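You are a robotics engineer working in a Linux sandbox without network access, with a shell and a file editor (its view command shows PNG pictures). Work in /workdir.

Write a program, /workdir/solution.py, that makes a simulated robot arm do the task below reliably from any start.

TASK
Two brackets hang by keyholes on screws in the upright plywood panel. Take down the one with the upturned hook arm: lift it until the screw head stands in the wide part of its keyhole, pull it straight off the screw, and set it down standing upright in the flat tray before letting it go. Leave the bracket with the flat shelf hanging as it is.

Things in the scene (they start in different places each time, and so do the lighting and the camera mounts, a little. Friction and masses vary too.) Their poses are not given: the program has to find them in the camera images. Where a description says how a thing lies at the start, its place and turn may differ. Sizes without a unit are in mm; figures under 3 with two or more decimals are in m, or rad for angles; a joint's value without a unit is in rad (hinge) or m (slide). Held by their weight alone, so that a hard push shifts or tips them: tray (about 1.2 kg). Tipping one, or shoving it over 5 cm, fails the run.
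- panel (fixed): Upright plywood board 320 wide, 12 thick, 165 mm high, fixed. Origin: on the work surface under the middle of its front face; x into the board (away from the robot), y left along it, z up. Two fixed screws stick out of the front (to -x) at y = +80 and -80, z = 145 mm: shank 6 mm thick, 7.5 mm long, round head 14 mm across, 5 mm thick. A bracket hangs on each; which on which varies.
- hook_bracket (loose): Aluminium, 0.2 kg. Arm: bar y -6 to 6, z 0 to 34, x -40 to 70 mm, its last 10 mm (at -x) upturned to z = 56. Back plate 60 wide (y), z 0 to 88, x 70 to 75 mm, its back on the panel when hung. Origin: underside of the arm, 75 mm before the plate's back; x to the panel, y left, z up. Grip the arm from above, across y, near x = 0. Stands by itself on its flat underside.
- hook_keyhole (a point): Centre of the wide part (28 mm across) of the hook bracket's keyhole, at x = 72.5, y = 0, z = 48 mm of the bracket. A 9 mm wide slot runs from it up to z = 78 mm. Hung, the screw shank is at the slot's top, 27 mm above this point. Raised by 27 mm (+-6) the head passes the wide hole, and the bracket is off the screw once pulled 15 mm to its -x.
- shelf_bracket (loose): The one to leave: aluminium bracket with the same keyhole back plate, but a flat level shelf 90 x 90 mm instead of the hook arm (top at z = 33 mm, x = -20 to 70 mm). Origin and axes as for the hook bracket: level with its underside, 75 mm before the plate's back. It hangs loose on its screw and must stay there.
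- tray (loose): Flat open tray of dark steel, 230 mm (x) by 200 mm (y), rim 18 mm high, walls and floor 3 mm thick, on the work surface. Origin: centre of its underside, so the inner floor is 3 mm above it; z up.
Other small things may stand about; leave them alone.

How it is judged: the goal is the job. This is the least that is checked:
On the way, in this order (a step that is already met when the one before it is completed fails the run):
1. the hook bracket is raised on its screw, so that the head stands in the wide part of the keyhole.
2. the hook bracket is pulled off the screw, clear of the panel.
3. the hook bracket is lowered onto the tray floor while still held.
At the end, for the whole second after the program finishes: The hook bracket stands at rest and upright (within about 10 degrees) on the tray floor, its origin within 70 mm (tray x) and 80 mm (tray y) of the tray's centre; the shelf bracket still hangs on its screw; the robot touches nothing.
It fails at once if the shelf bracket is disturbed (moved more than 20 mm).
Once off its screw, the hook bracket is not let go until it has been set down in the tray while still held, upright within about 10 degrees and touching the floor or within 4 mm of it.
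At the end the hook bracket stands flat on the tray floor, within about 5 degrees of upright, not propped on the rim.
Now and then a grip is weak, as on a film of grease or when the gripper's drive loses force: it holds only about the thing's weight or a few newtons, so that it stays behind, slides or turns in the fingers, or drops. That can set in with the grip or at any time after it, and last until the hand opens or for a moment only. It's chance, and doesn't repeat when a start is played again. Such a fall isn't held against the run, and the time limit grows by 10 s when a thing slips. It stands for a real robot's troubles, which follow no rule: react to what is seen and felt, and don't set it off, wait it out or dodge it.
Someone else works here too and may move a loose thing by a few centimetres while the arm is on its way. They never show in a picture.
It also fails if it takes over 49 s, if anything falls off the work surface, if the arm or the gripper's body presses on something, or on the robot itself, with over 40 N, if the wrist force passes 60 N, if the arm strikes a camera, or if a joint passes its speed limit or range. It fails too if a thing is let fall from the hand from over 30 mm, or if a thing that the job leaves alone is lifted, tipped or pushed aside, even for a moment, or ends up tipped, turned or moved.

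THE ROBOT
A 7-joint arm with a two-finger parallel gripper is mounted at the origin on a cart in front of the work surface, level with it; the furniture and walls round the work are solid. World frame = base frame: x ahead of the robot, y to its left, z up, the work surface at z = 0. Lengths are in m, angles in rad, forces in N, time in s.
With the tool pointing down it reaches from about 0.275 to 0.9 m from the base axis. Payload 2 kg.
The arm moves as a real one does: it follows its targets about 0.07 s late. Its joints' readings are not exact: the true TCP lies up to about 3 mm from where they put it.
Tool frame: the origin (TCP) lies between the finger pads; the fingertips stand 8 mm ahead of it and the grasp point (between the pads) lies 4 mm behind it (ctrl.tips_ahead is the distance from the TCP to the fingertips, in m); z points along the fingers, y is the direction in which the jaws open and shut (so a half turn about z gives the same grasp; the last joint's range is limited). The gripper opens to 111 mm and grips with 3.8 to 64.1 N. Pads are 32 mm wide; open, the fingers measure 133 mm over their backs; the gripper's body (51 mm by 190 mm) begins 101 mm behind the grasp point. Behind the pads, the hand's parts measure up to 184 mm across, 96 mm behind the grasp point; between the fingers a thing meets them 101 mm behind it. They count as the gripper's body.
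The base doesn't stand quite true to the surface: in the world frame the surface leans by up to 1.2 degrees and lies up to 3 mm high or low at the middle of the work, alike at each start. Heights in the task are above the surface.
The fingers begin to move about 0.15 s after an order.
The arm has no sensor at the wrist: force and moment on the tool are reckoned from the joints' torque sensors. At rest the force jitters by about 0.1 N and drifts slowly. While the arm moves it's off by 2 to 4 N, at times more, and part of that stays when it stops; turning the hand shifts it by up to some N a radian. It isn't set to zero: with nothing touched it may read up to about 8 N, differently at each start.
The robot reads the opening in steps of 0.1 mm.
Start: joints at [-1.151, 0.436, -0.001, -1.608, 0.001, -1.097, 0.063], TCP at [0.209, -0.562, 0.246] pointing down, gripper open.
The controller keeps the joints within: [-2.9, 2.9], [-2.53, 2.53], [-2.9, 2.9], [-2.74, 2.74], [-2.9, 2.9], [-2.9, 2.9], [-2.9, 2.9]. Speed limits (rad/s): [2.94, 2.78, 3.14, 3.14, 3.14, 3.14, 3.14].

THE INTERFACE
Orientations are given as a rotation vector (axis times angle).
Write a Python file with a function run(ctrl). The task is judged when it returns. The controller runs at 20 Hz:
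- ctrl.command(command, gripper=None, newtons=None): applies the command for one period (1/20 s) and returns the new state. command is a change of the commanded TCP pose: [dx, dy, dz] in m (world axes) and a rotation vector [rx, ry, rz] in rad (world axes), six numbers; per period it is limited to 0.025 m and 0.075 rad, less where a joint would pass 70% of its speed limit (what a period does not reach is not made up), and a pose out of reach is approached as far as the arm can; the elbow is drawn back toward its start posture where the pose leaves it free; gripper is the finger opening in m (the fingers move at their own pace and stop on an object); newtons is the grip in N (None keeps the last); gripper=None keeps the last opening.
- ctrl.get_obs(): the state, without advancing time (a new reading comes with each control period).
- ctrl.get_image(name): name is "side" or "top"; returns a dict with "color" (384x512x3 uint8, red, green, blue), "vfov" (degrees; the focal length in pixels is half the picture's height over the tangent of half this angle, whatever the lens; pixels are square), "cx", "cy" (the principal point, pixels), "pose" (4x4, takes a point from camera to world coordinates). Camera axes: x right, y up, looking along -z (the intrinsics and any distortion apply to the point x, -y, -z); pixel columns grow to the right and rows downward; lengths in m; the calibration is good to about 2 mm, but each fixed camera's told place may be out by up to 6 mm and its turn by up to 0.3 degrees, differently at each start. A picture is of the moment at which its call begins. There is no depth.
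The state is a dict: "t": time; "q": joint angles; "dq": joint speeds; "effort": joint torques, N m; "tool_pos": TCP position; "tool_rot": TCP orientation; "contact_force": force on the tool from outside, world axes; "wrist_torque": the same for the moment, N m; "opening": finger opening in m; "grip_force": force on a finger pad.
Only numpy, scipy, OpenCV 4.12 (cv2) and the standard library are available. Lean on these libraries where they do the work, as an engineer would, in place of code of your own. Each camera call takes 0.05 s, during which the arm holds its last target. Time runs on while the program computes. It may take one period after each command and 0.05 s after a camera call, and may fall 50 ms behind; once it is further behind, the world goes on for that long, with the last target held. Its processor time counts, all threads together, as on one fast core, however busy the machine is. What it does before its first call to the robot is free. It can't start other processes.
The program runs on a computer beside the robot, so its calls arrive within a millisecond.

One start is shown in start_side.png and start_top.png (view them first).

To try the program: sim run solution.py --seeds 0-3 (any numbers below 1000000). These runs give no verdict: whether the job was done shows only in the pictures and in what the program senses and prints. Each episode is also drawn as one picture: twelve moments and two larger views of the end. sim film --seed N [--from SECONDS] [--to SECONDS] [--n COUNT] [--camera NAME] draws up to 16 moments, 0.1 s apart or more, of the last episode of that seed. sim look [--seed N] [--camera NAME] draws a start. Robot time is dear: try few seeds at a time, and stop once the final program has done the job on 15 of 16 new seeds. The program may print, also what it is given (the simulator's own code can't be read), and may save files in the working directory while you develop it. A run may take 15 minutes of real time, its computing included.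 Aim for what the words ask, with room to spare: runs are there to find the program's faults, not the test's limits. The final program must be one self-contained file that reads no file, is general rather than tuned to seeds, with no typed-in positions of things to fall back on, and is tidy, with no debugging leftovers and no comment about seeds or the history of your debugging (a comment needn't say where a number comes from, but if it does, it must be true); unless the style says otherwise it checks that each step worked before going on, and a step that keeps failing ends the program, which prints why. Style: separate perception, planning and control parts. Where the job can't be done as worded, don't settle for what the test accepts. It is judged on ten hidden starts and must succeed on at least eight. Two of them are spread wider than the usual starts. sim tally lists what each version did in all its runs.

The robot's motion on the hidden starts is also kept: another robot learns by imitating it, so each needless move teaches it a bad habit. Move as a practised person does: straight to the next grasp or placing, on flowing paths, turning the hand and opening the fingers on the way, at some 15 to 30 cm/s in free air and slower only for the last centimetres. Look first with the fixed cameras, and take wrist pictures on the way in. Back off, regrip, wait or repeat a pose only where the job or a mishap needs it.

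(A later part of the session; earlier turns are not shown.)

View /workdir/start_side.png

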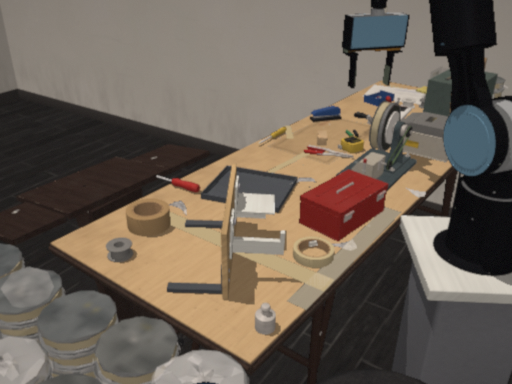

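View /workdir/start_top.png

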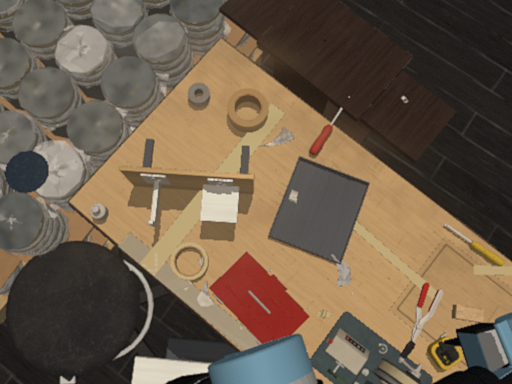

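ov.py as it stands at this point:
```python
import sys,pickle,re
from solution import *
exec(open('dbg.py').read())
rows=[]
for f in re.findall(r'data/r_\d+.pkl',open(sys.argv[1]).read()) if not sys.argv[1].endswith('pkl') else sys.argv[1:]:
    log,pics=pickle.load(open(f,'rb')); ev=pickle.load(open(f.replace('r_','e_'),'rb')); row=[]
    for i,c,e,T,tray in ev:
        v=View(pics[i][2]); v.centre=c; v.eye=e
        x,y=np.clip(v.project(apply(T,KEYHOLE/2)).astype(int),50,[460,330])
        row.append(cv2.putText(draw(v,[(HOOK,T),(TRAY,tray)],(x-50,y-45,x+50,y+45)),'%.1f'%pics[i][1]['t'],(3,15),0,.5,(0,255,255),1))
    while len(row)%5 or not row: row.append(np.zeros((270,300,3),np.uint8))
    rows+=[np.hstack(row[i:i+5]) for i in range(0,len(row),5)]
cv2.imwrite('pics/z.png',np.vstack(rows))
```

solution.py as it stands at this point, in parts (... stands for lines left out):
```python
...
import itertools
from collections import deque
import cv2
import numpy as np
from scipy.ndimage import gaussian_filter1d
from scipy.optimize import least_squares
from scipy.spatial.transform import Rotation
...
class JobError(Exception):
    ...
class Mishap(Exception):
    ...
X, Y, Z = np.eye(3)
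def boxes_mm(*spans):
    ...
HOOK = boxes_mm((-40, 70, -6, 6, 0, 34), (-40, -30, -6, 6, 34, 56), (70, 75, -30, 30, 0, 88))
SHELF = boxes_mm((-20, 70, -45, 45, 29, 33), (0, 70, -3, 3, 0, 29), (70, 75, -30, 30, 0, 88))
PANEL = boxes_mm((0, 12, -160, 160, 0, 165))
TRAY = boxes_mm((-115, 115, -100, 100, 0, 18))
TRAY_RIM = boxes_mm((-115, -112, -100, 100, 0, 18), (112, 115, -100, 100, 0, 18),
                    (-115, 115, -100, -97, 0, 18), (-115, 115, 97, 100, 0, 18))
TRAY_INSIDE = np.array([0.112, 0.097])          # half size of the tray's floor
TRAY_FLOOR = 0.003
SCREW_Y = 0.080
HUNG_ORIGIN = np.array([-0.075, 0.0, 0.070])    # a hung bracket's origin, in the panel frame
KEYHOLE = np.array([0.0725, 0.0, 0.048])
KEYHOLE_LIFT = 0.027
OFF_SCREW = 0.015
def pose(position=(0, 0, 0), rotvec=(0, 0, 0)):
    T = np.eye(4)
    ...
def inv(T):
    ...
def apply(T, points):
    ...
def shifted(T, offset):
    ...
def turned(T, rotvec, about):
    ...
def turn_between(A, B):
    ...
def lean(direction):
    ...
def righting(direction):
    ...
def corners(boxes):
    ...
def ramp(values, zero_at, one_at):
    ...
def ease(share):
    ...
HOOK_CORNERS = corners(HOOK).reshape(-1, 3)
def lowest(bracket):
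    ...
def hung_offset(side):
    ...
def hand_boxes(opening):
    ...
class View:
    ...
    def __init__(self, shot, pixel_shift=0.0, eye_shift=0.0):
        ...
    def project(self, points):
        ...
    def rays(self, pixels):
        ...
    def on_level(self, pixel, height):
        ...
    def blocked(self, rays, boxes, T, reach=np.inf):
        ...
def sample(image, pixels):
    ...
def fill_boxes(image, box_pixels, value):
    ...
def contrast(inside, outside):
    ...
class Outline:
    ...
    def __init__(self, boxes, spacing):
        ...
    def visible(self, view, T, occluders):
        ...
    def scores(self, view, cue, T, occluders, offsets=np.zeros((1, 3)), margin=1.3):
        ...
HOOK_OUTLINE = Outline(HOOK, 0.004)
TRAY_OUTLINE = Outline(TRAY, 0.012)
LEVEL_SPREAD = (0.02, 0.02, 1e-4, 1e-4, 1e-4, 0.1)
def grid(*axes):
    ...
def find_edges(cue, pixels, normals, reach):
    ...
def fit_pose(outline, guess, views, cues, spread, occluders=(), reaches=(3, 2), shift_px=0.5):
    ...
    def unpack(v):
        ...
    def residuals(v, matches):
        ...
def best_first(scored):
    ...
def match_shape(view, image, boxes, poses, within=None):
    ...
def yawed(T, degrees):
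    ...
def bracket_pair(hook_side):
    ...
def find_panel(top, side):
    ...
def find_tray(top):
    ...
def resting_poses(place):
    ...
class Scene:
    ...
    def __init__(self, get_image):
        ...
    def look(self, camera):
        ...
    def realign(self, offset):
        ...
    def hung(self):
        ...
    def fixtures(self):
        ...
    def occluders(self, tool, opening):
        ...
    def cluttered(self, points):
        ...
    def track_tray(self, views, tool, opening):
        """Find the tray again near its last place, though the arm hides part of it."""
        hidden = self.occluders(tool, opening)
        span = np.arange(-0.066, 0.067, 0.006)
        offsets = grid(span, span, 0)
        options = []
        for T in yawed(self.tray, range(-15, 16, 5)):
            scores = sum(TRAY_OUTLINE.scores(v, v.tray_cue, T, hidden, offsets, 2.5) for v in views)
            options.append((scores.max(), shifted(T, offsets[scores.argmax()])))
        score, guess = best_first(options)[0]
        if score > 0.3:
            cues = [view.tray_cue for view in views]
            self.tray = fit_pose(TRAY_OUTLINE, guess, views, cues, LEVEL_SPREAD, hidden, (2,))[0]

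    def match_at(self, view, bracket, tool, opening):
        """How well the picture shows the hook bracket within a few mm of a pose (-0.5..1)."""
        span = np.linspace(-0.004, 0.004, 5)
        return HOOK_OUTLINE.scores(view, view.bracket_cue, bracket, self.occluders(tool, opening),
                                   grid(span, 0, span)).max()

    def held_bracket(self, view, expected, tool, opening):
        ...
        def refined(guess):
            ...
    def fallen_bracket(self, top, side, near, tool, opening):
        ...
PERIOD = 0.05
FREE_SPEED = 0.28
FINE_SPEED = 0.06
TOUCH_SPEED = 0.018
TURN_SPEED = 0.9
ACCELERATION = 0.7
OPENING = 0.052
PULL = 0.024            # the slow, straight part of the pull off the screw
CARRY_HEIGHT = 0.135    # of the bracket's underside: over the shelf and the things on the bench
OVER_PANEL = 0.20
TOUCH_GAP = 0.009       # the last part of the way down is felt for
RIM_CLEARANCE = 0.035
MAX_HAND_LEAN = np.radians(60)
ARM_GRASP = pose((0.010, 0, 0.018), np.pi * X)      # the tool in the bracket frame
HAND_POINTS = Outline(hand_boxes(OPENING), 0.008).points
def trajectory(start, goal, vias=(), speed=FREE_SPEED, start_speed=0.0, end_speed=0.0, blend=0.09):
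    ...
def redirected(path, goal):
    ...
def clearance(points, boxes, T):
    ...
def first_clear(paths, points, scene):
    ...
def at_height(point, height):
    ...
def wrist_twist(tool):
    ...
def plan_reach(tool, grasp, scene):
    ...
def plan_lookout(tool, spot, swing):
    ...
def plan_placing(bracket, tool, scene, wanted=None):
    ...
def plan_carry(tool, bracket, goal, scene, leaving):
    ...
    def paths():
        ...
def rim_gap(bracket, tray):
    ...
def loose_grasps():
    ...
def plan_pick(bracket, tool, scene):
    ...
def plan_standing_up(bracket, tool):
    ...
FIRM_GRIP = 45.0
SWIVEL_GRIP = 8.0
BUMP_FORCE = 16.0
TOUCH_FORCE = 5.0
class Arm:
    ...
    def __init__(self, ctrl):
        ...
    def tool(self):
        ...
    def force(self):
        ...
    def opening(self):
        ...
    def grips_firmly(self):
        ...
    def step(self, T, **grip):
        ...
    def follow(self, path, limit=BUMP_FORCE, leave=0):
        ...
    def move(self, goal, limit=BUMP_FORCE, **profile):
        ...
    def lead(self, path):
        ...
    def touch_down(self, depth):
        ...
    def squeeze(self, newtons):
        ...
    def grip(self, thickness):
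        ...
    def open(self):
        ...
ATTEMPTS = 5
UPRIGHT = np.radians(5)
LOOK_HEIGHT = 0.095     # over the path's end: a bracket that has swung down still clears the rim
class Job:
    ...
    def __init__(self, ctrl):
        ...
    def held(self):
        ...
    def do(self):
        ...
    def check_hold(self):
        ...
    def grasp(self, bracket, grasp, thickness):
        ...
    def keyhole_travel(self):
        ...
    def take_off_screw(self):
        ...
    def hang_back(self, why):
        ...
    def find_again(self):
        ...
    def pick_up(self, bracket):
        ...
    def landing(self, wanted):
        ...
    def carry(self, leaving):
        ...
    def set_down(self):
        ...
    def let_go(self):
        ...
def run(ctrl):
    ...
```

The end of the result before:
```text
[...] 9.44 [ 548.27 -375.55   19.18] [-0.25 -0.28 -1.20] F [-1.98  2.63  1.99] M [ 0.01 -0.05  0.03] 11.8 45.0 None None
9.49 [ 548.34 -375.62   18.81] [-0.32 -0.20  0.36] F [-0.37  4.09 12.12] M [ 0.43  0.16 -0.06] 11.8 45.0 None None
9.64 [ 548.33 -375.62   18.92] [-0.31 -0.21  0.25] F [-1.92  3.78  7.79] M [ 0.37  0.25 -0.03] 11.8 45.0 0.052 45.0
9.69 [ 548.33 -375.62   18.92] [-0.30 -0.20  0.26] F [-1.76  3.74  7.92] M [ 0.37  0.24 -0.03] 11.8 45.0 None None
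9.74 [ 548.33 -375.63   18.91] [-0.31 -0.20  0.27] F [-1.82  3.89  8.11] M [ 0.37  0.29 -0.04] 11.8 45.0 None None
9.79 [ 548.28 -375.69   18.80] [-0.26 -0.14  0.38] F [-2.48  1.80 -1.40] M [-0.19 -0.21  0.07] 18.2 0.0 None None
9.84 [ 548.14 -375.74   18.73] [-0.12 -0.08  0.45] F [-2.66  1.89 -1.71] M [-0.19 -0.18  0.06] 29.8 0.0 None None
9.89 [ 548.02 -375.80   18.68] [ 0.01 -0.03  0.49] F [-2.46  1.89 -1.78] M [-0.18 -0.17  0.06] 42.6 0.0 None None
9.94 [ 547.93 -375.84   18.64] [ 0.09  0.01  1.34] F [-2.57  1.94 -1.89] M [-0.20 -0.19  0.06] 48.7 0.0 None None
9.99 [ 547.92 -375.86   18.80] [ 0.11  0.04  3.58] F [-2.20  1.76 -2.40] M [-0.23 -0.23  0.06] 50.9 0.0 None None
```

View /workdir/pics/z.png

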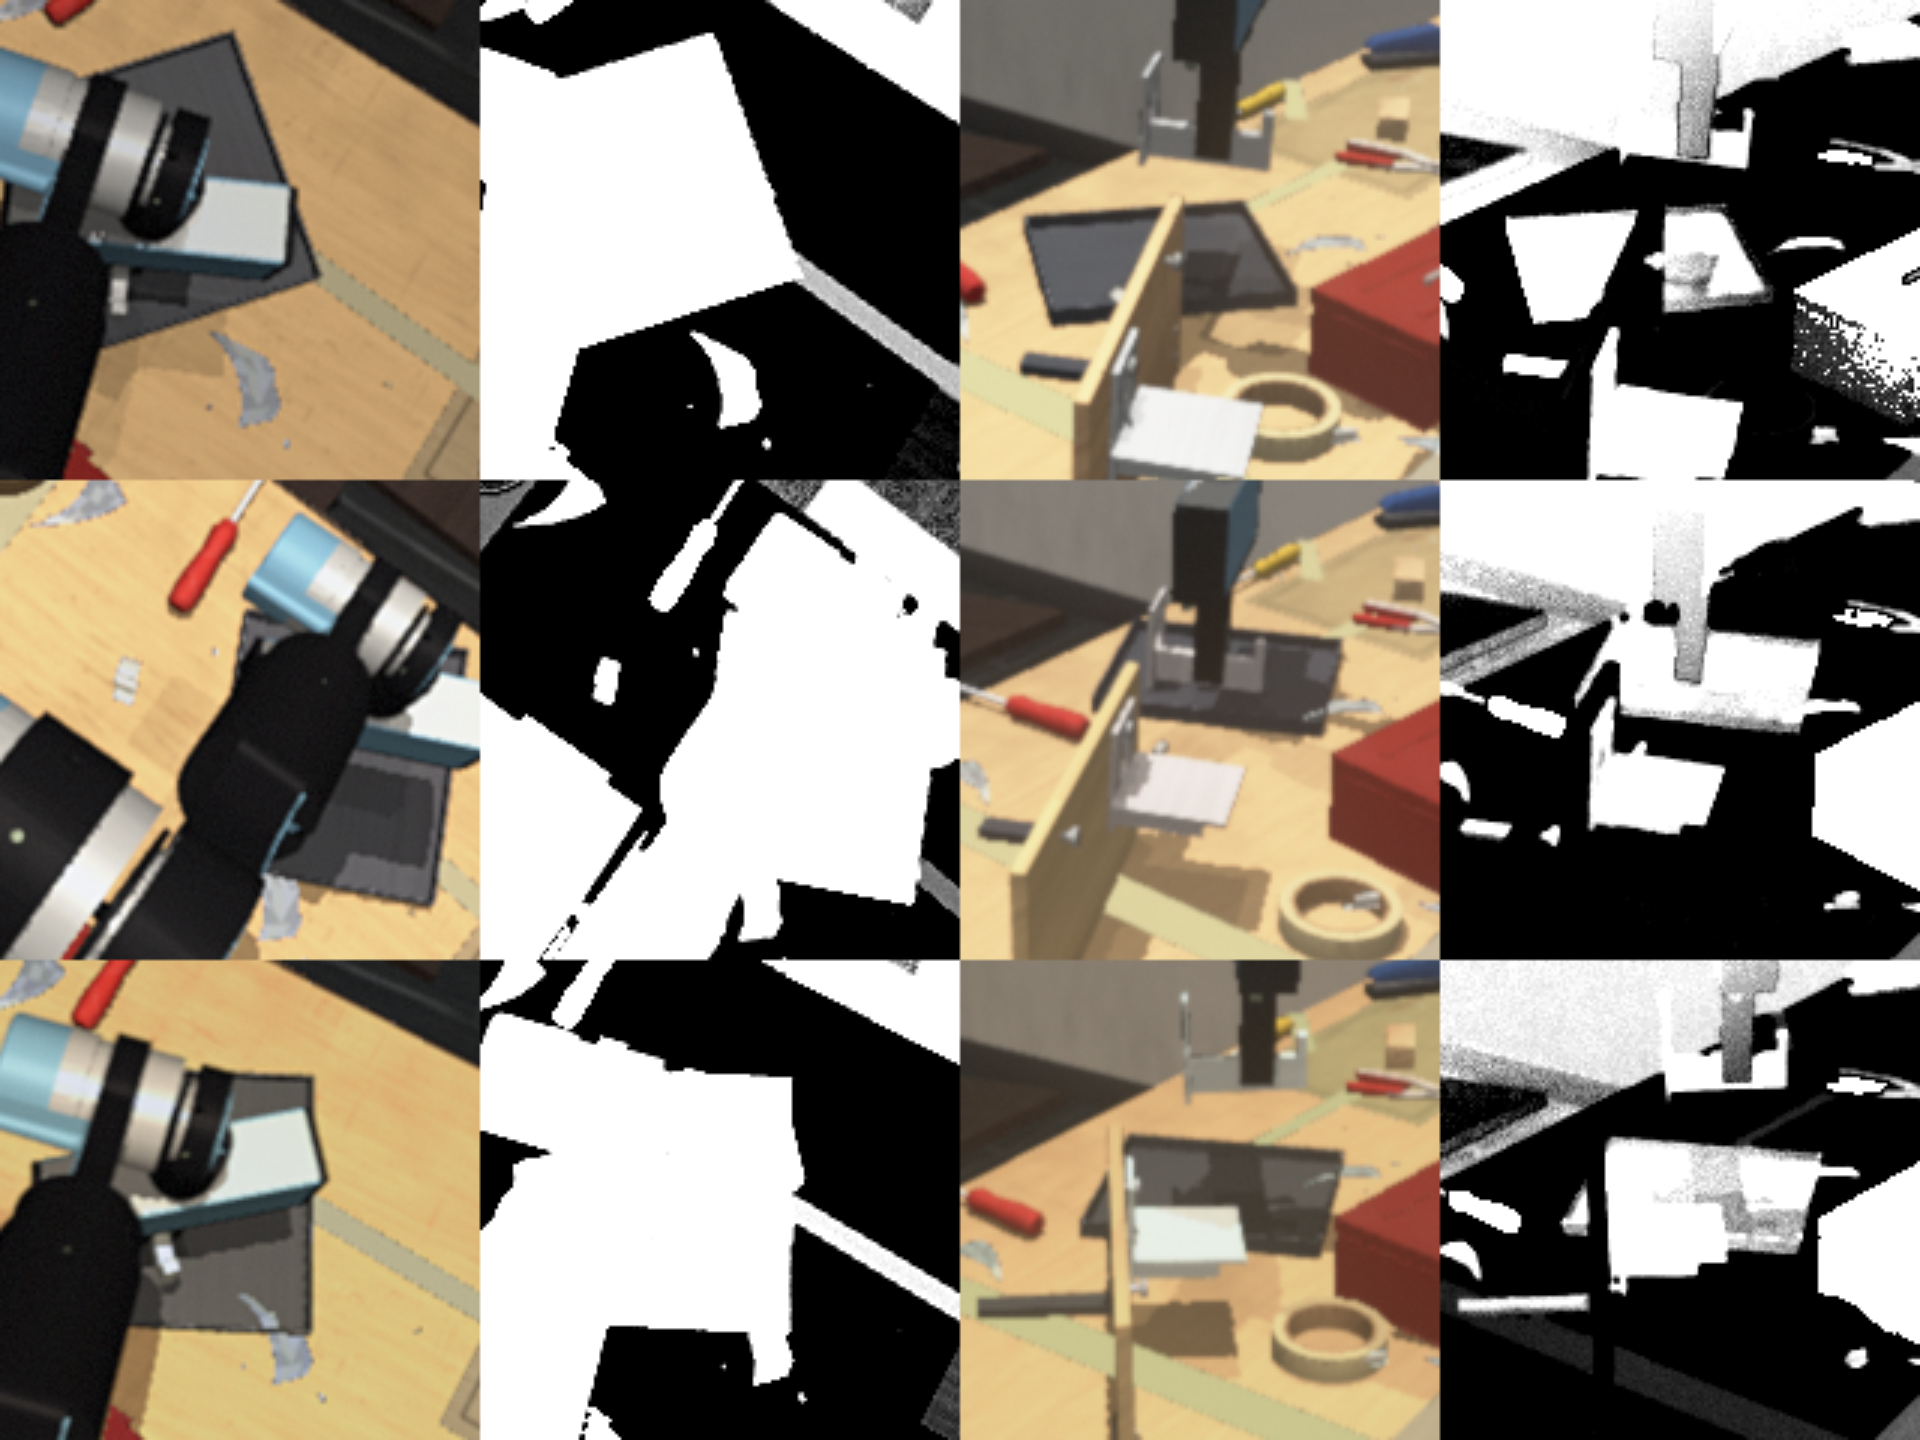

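```bash
cd /workdir; python3 - <<'E'
s=open('solution.py').read()
a=s.index("        score, guess = best_first(options)[0]\n        if score > 0.3:"); b=s.index("    def match_at")
s=s[:a]+'''        cues = [view.tray_cue for view in views]
        fits = []
        for guess in [self.tray] + [T for _, T in best_first(options)[:2]]:
            T = fit_pose(TRAY_OUTLINE, guess, views, cues, LEVEL_SPREAD, hidden, (6, 4, 2))[0]
            fits.append((sum(TRAY_OUTLINE.scores(v, v.tray_cue, T, hidden)[0] for v in views), T))
        score, tray = best_first(fits)[0]
        if score > 0.3:
            self.tray = tray

'''+s[b:]
open('solution.py','w').write(s)
E
cat > t5.py <<'E'
import pickle,re,sys,time
import solution
from solution import *
np.set_printoptions(precision=1,suppress=True,linewidth=200)
bf=best_first; last=[]
def spy(x):
    r=bf(x); last[:]=[round(float(a[0]),2) for a in r[:3]]; return r
solution.best_first=spy
for blk in re.split(r'\nseed ',open(sys.argv[1]).read()):
    f=re.findall(r'data/r_\d+.pkl',blk)
    if not f: continue
    log,pics=pickle.load(open(f[0],'rb')); it=iter(pics); S=Scene(lambda n:next(it)[2]); T0=S.tray
    print(re.findall(r'moved \d+ mm',blk),end=' ')
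    for i in range(2,len(pics)):
        if pics[i][0]=='top':
            j=min((k for k in (i-1,i+1) if k<len(pics)),key=lambda k:abs(pics[k][1]['t']-pics[i][1]['t'])); o=pics[j][1]
            S.track_tray([View(pics[k][2],S.pixel_shifts[pics[k][0]]) for k in (i,j)],pose(o['tool_pos'],o['tool_rot']),o['opening'])
            print((S.tray-T0)[:2,3]*1e3,np.degrees(turn_between(T0,S.tray))[2].round(1),last,end=' | ')
    print()
E
python3 t5.py run.log
```

```text
['moved 25 mm'] [-11.9  22.9] 0.8 [0.96, 0.94, 0.91] | [-12.   20.6] -0.1 [1.16, 1.16, 1.16] | 
[] [2.5 1.6] 0.0 [0.44, 0.43, 0.41] | [ 3.8 -2.8] 2.1 [0.49, 0.48, 0.48] | 
[] [1.7 0.8] 0.0 [0.72, 0.71, 0.71] | [3.  0.2] -1.4 [0.61, 0.56, 0.56] | 
[] [2.4 1.6] 0.7 [0.9, 0.9, 0.9] | [ 1.5 -0.6] -1.0 [0.7, 0.7, 0.7] | 
[] [ 0.7 -0.4] 0.2 [0.51, 0.5, 0.49] | [ 0.6 -0. ] -0.1 [0.57, 0.56, 0.56] | 
['moved 16 mm'] [12.4 16.6] 1.3 [0.4, 0.39, 0.37] | [12.5 11.8] -0.4 [0.42, 0.41, 0.41] | 
['moved 22 mm'] [-16.6  -8.2] 0.7 [0.46, 0.45, 0.45] | [-16.8 -10. ] -0.7 [0.39, 0.34, 0.34] |
```

```bash
cd /workdir; python3 - <<'E'
s=open('solution.py').read()
s=s.replace("""            fits.append((sum(TRAY_OUTLINE.scores(v, v.tray_cue, T, hidden)[0] for v in views), T))
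""","""            scores = [TRAY_OUTLINE.scores(v, v.tray_cue, T, hidden, margin=2.2) for v in views]
            fits.append((np.sum(scores), T))
""").replace("hidden, offsets, 2.5)","hidden, offsets, 3.0)")
open('solution.py','w').write(s)
E
python3 t5.py run.log
cat > fault.py <<'E'

# development-only fault injection
F={'n':None,'done':False,'weak':False}
_cmd=Rec.command
def cmd(s,c,gripper=None,newtons=None):
    if F['n'] is not None and not F['done']:
        F['n']+=1; k=F['n']-DELAY
        if MODE=='drop':
            if k==0: gripper=0.02; print('inject drop',s.get_obs()['t'])
            if k==LEN: gripper=0.0; F['done']=True
        else:
            if k==0: F['weak']=True; print('inject weak',s.get_obs()['t'])
            if F['weak']:
                if k==LEN or gripper: F['done']=True; newtons=45
                else: newtons=3.8; gripper=0.0
    return _cmd(s,c,gripper,newtons)
Rec.command=cmd
_re=Scene.realign
def re(s,o):
    _re(s,o)
    if F['n'] is None: F['n']=0
Scene.realign=re
E
cat > mk.sh <<'E'
(cat solution.py rec.py; echo "$1"; cat fault.py) > exp.py; sim run exp.py --seeds $2 | grep -v drawn
E
(sh mk.sh "MODE,DELAY,LEN='drop',1,3" 10; sh mk.sh "MODE,DELAY,LEN='drop',22,8" 11-12; sh mk.sh "MODE,DELAY,LEN='weak',20,500;ARM_GRASP[0,3]=-0.015" 13) > run.log; cat run.log; python3 ov.py run.log
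```

View /workdir/pics/z.png

```text
['moved 25 mm'] [-11.6  21.5] 0.1 [1.2, 1.2, 1.2] | [-11.9  20.6] -0.1 [1.43, 1.43, 1.43] | 
[] [2.5 1.6] 0.0 [0.81, 0.79, 0.78] | [ 2.9 -1.3] 0.8 [0.72, 0.72, 0.7] | 
[] [1.7 0.8] 0.0 [1.15, 1.09, 1.09] | [ 1.7 -1.2] -0.1 [0.95, 0.95, 0.93] | 
[] [1.9 0.5] -0.0 [1.18, 1.18, 1.16] | [1.7 0.1] -0.1 [1.01, 1.01, 0.97] | 
[] [-5.6 19.8] -0.2 [0.57, 0.57, 0.55] | [ 0.7 -0.2] -0.1 [0.63, 0.62, 0.35] | 
['moved 16 mm'] [12.1 15.3] 1.0 [0.71, 0.7, 0.65] | [12.3 11.8] 0.1 [0.81, 0.81, 0.77] | 
['moved 22 mm'] [-16.9  -7.5] 1.6 [0.71, 0.7, 0.69] | [-16.9 -10. ] -0.7 [0.68, 0.66, 0.66] | 
seed 10: ran (13.4 s, 0.05 s of it while the program computed)
  peaks (forces smoothed over 0.04 s; joint_speed as a share of its limit): {'wrist_N': 13.22, 'joint_speed': 0.2}
  printed:
    0.15 __init__(197ms) [ 0.611  0.027 -0.   ] 1 tray [ 0.466 -0.345]
    4.25 realign(0ms) [0. 0. 0.]
    inject drop 4.25
    4.85 held_bracket(83ms) 0.89 SLIP [  0.2   0.  -14.6] [-0.1 -0.6 -0. ]
    Trying again: the bracket did not rise with the hand.
    5.80 match_at(1ms) 0.86
    6.55 realign(0ms) [0. 0. 0.]
    7.15 held_bracket(8ms) 0.86
    7.65 held_bracket(7ms) 0.79
    9.60 held_bracket(100ms) 0.60
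    9.65 track_tray(76ms) [ 0.467 -0.343]
    10.95 held_bracket(80ms) 0.61
    11.00 track_tray(79ms) [ 0.467 -0.345]
    11.00 set_down(210ms) low 2.5 gap 51
    12.10 match_at(0ms) 0.62
    The hook bracket stands in the tray.
    data/r_3204681.pkl
1 run
seed 11: stopped at 11.39 s: the force at the wrist passed 60 N (11.39 s, 0.82 s of it while the program computed)
  peaks (forces smoothed over 0.04 s; joint_speed as a share of its limit): {'wrist_N': 76.23, 'joint_speed': 0.28}
  printed:
    0.19 __init__(284ms) [ 0.575 -0.018  0.001] 1 tray [ 0.487 -0.329]
    4.09 realign(0ms) [0.3 1.5 0. ]
    4.69 held_bracket(11ms) 0.84
    5.19 held_bracket(12ms) 0.84
    inject drop 5.2417
    Trying again: the bracket slipped out of the fingers.
    6.34 match_at(1ms) -0.35
    8.69 match_at(0ms) -0.35
    8.69 track_tray(89ms) [ 0.487 -0.328]
    9.43 fallen_bracket(1373ms) pos [0.473 0.1   0.004] up [-0.019  0.011  1.   ] low 0.003
seed 12: ran (38.79 s, 2.84 s of it while the program computed)
  peaks (forces smoothed over 0.04 s; joint_speed as a share of its limit): {'wrist_N': 8.28, 'joint_speed': 0.71}
  printed:
    0.20 __init__(281ms) [ 0.664 -0.009  0.001] -1 tray [ 0.578 -0.33 ]
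    3.75 realign(0ms) [0. 0. 0.]
    4.35 held_bracket(12ms) 0.70
    4.85 held_bracket(12ms) 0.67
    inject drop 4.9
    Trying again: the bracket slipped out of the fingers.
    6.00 match_at(0ms) -0.12
    8.25 match_at(0ms) -0.11
    8.25 track_tray(67ms) [ 0.58 -0.33]
    9.03 fallen_bracket(1490ms) pos [ 0.528 -0.084  0.105] up [-0.123  0.988 -0.096] low 0.058
    Trying again: the fingers did not get a firm grip.
    13.47 match_at(0ms) -0.09
    16.52 match_at(0ms) -0.11
    16.52 track_tray(84ms) [ 0.58 -0.33]
    17.21 fallen_bracket(1354ms) pos [ 0.527 -0.084  0.105] up [-0.132  0.988 -0.085] low 0.058
    Trying again: the fingers did not get a firm grip.
    21.61 match_at(1ms) -0.09
    24.66 match_at(0ms) -0.11
    24.66 track_tray(80ms) [ 0.58 -0.33]
    25.30 fallen_bracket(1309ms) pos [ 0.528 -0.084  0.105] up [-0.125  0.988 -0.094] low 0.058
    Trying again: the fingers did not get a firm grip.
    29.75 match_at(1ms) -0.09
    32.80 match_at(0ms) -0.11
    32.80 track_tray(78ms) [ 0.58 -0.33]
    33.44 fallen_bracket(1294ms) pos [ 0.528 -0.084  0.105] up [-0.13   0.988 -0.089] low 0.058
    Trying again: the fingers did not get a firm grip.
    Stopped: no success in 5 attempts.
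    data/r_3124323.pkl
2 run
seed 13: ran (18.2 s, 0.4 s of it while the program computed)
  peaks (forces smoothed over 0.04 s; joint_speed as a share of its limit): {'wrist_N': 7.16, 'joint_speed': 0.2}; upsets: ['tray was moved 32 mm at 6.4 s']
  printed:
    0.20 __init__(301ms) [0.643 0.096 0.001] -1 tray [ 0.497 -0.418]
    4.05 realign(0ms) [0.2 2.2 0. ]
    4.65 held_bracket(11ms) 0.82
    inject weak 5.05
    5.15 held_bracket(11ms) 0.73
    7.05 held_bracket(111ms) 0.71 SLIP [-33.5   3.4  -4.5] [ 6.7 65.9 -0.3]
    7.10 track_tray(90ms) [ 0.482 -0.44 ]
    8.45 held_bracket(14ms) 0.68
    8.50 track_tray(81ms) [ 0.481 -0.441]
    10.25 held_bracket(12ms) 0.72
    10.30 track_tray(92ms) [ 0.482 -0.441]
    12.10 held_bracket(11ms) 0.71
    12.20 track_tray(102ms) [ 0.482 -0.441]
    13.95 held_bracket(7ms) 0.70
    14.00 track_tray(90ms) [ 0.482 -0.441]
    15.85 held_bracket(12ms) 0.69
    15.95 track_tray(102ms) [ 0.482 -0.441]
    Stopped: the bracket does not come to stand on the tray floor.
    data/r_3311785.pkl
1 run
```

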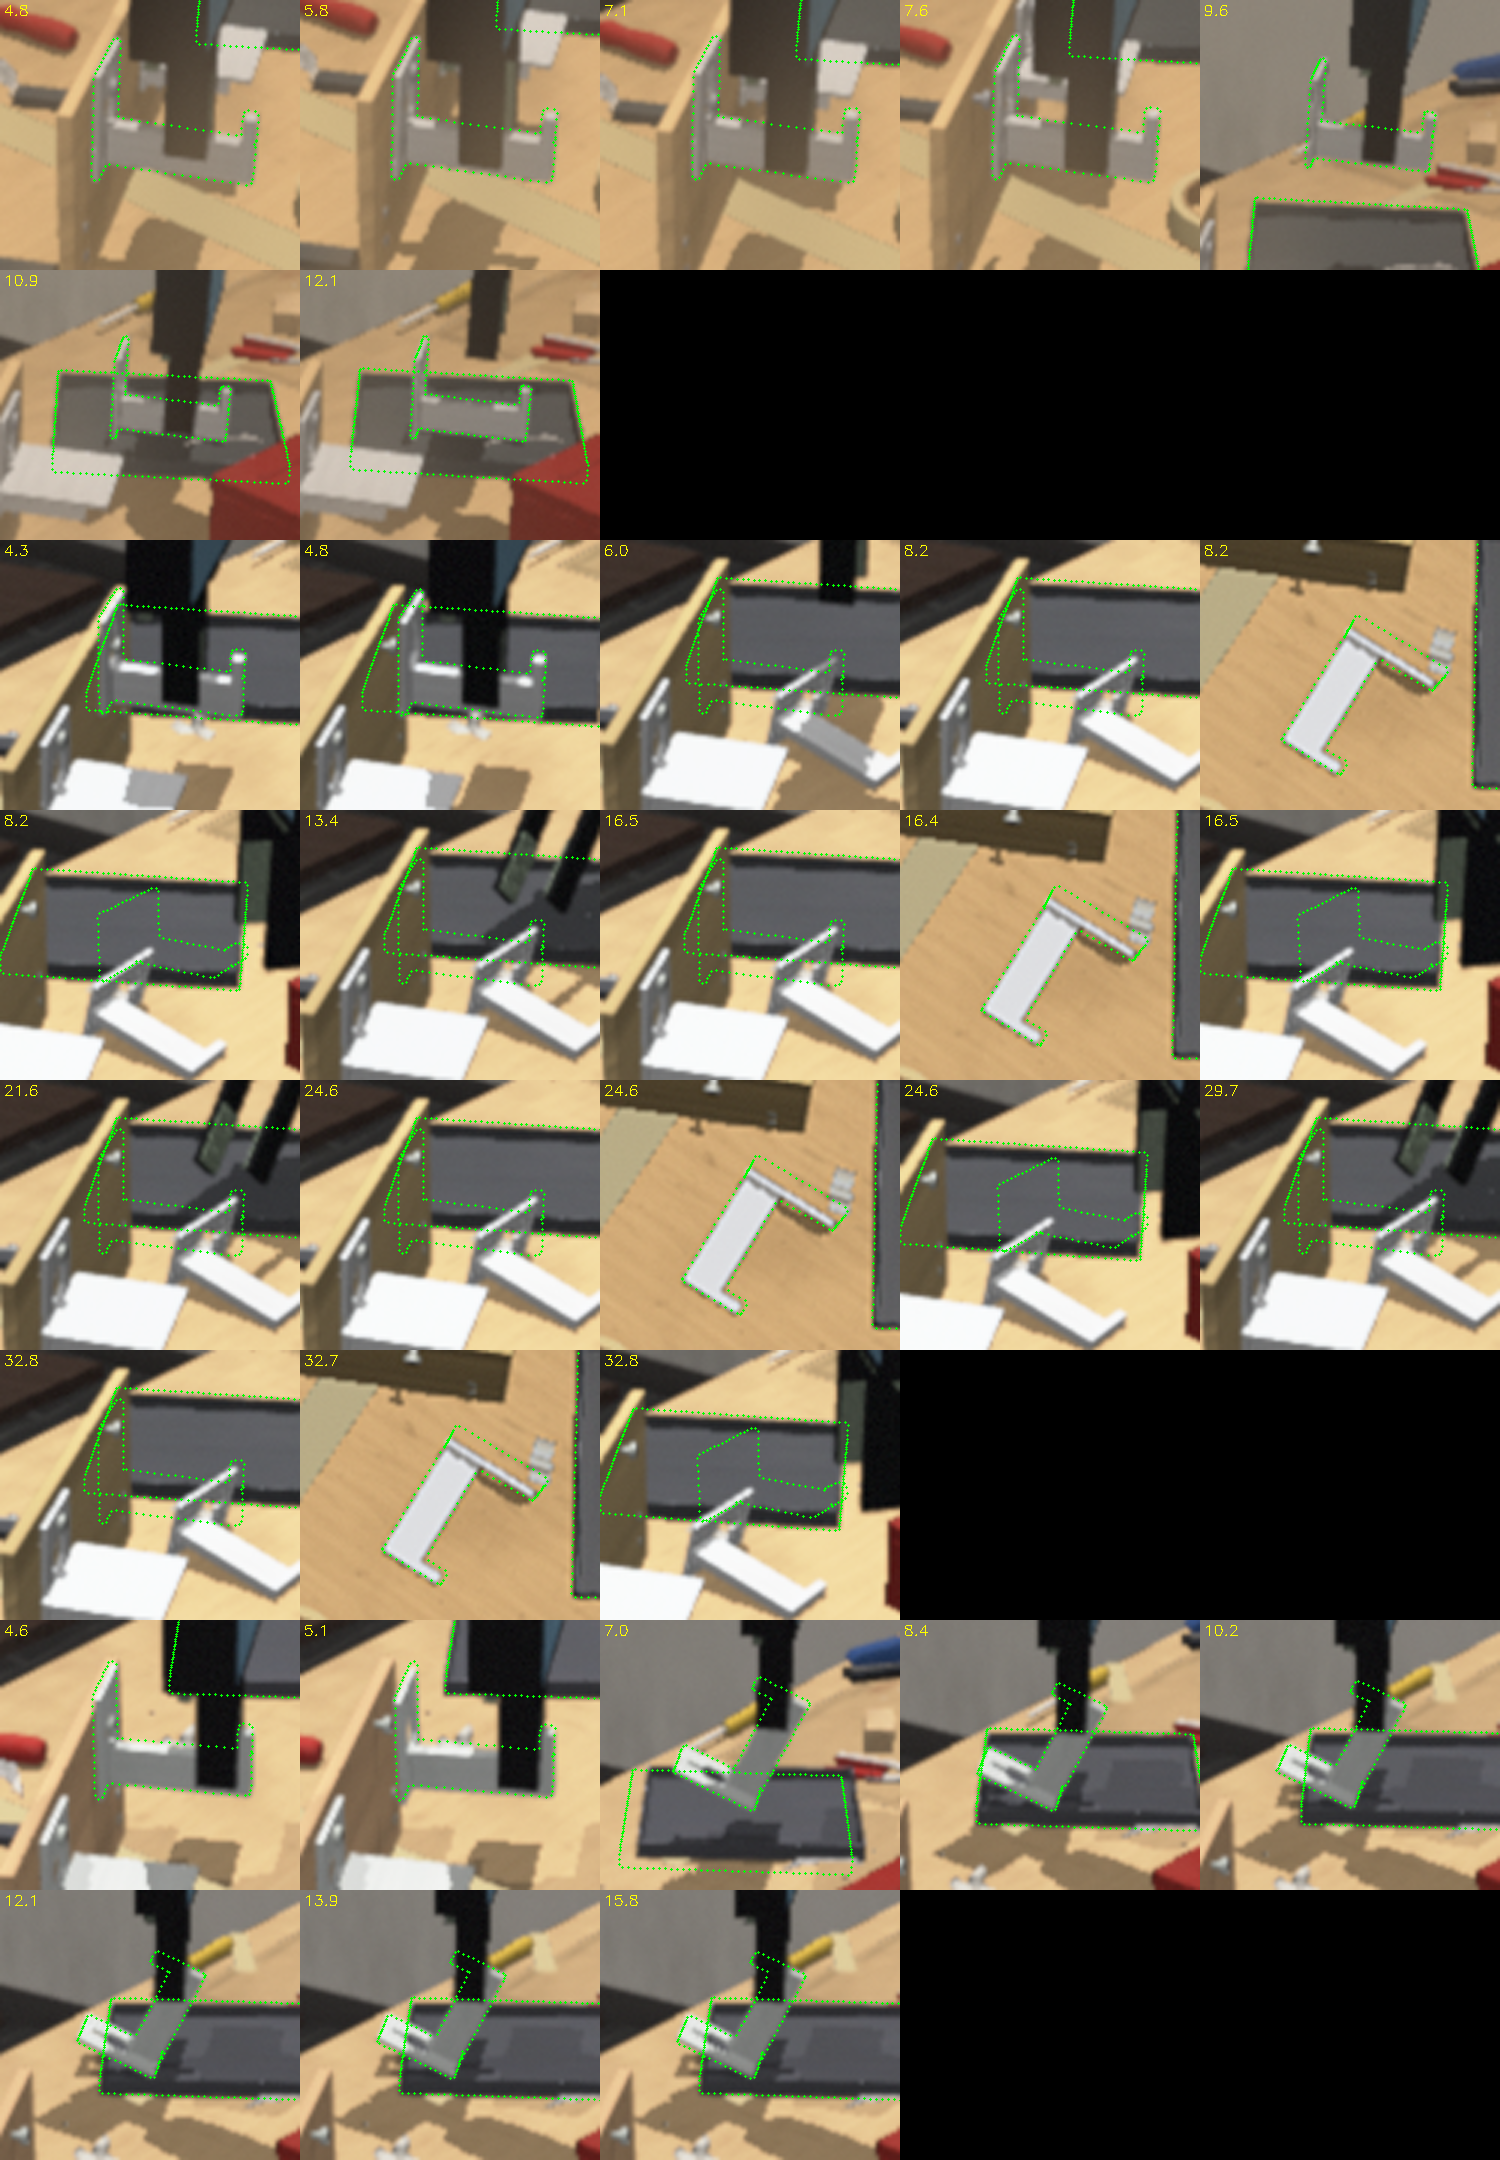

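```bash
cd /workdir; sim film --seed 11 --from 10.4 --to 11.4 --n 6 --camera side | tee f.log; cp $(grep -o '/workdir.*png' f.log) pics/f.png
```

View /workdir/pics/f.png

```text
picture: /workdir/pics/part_0_11.png
```

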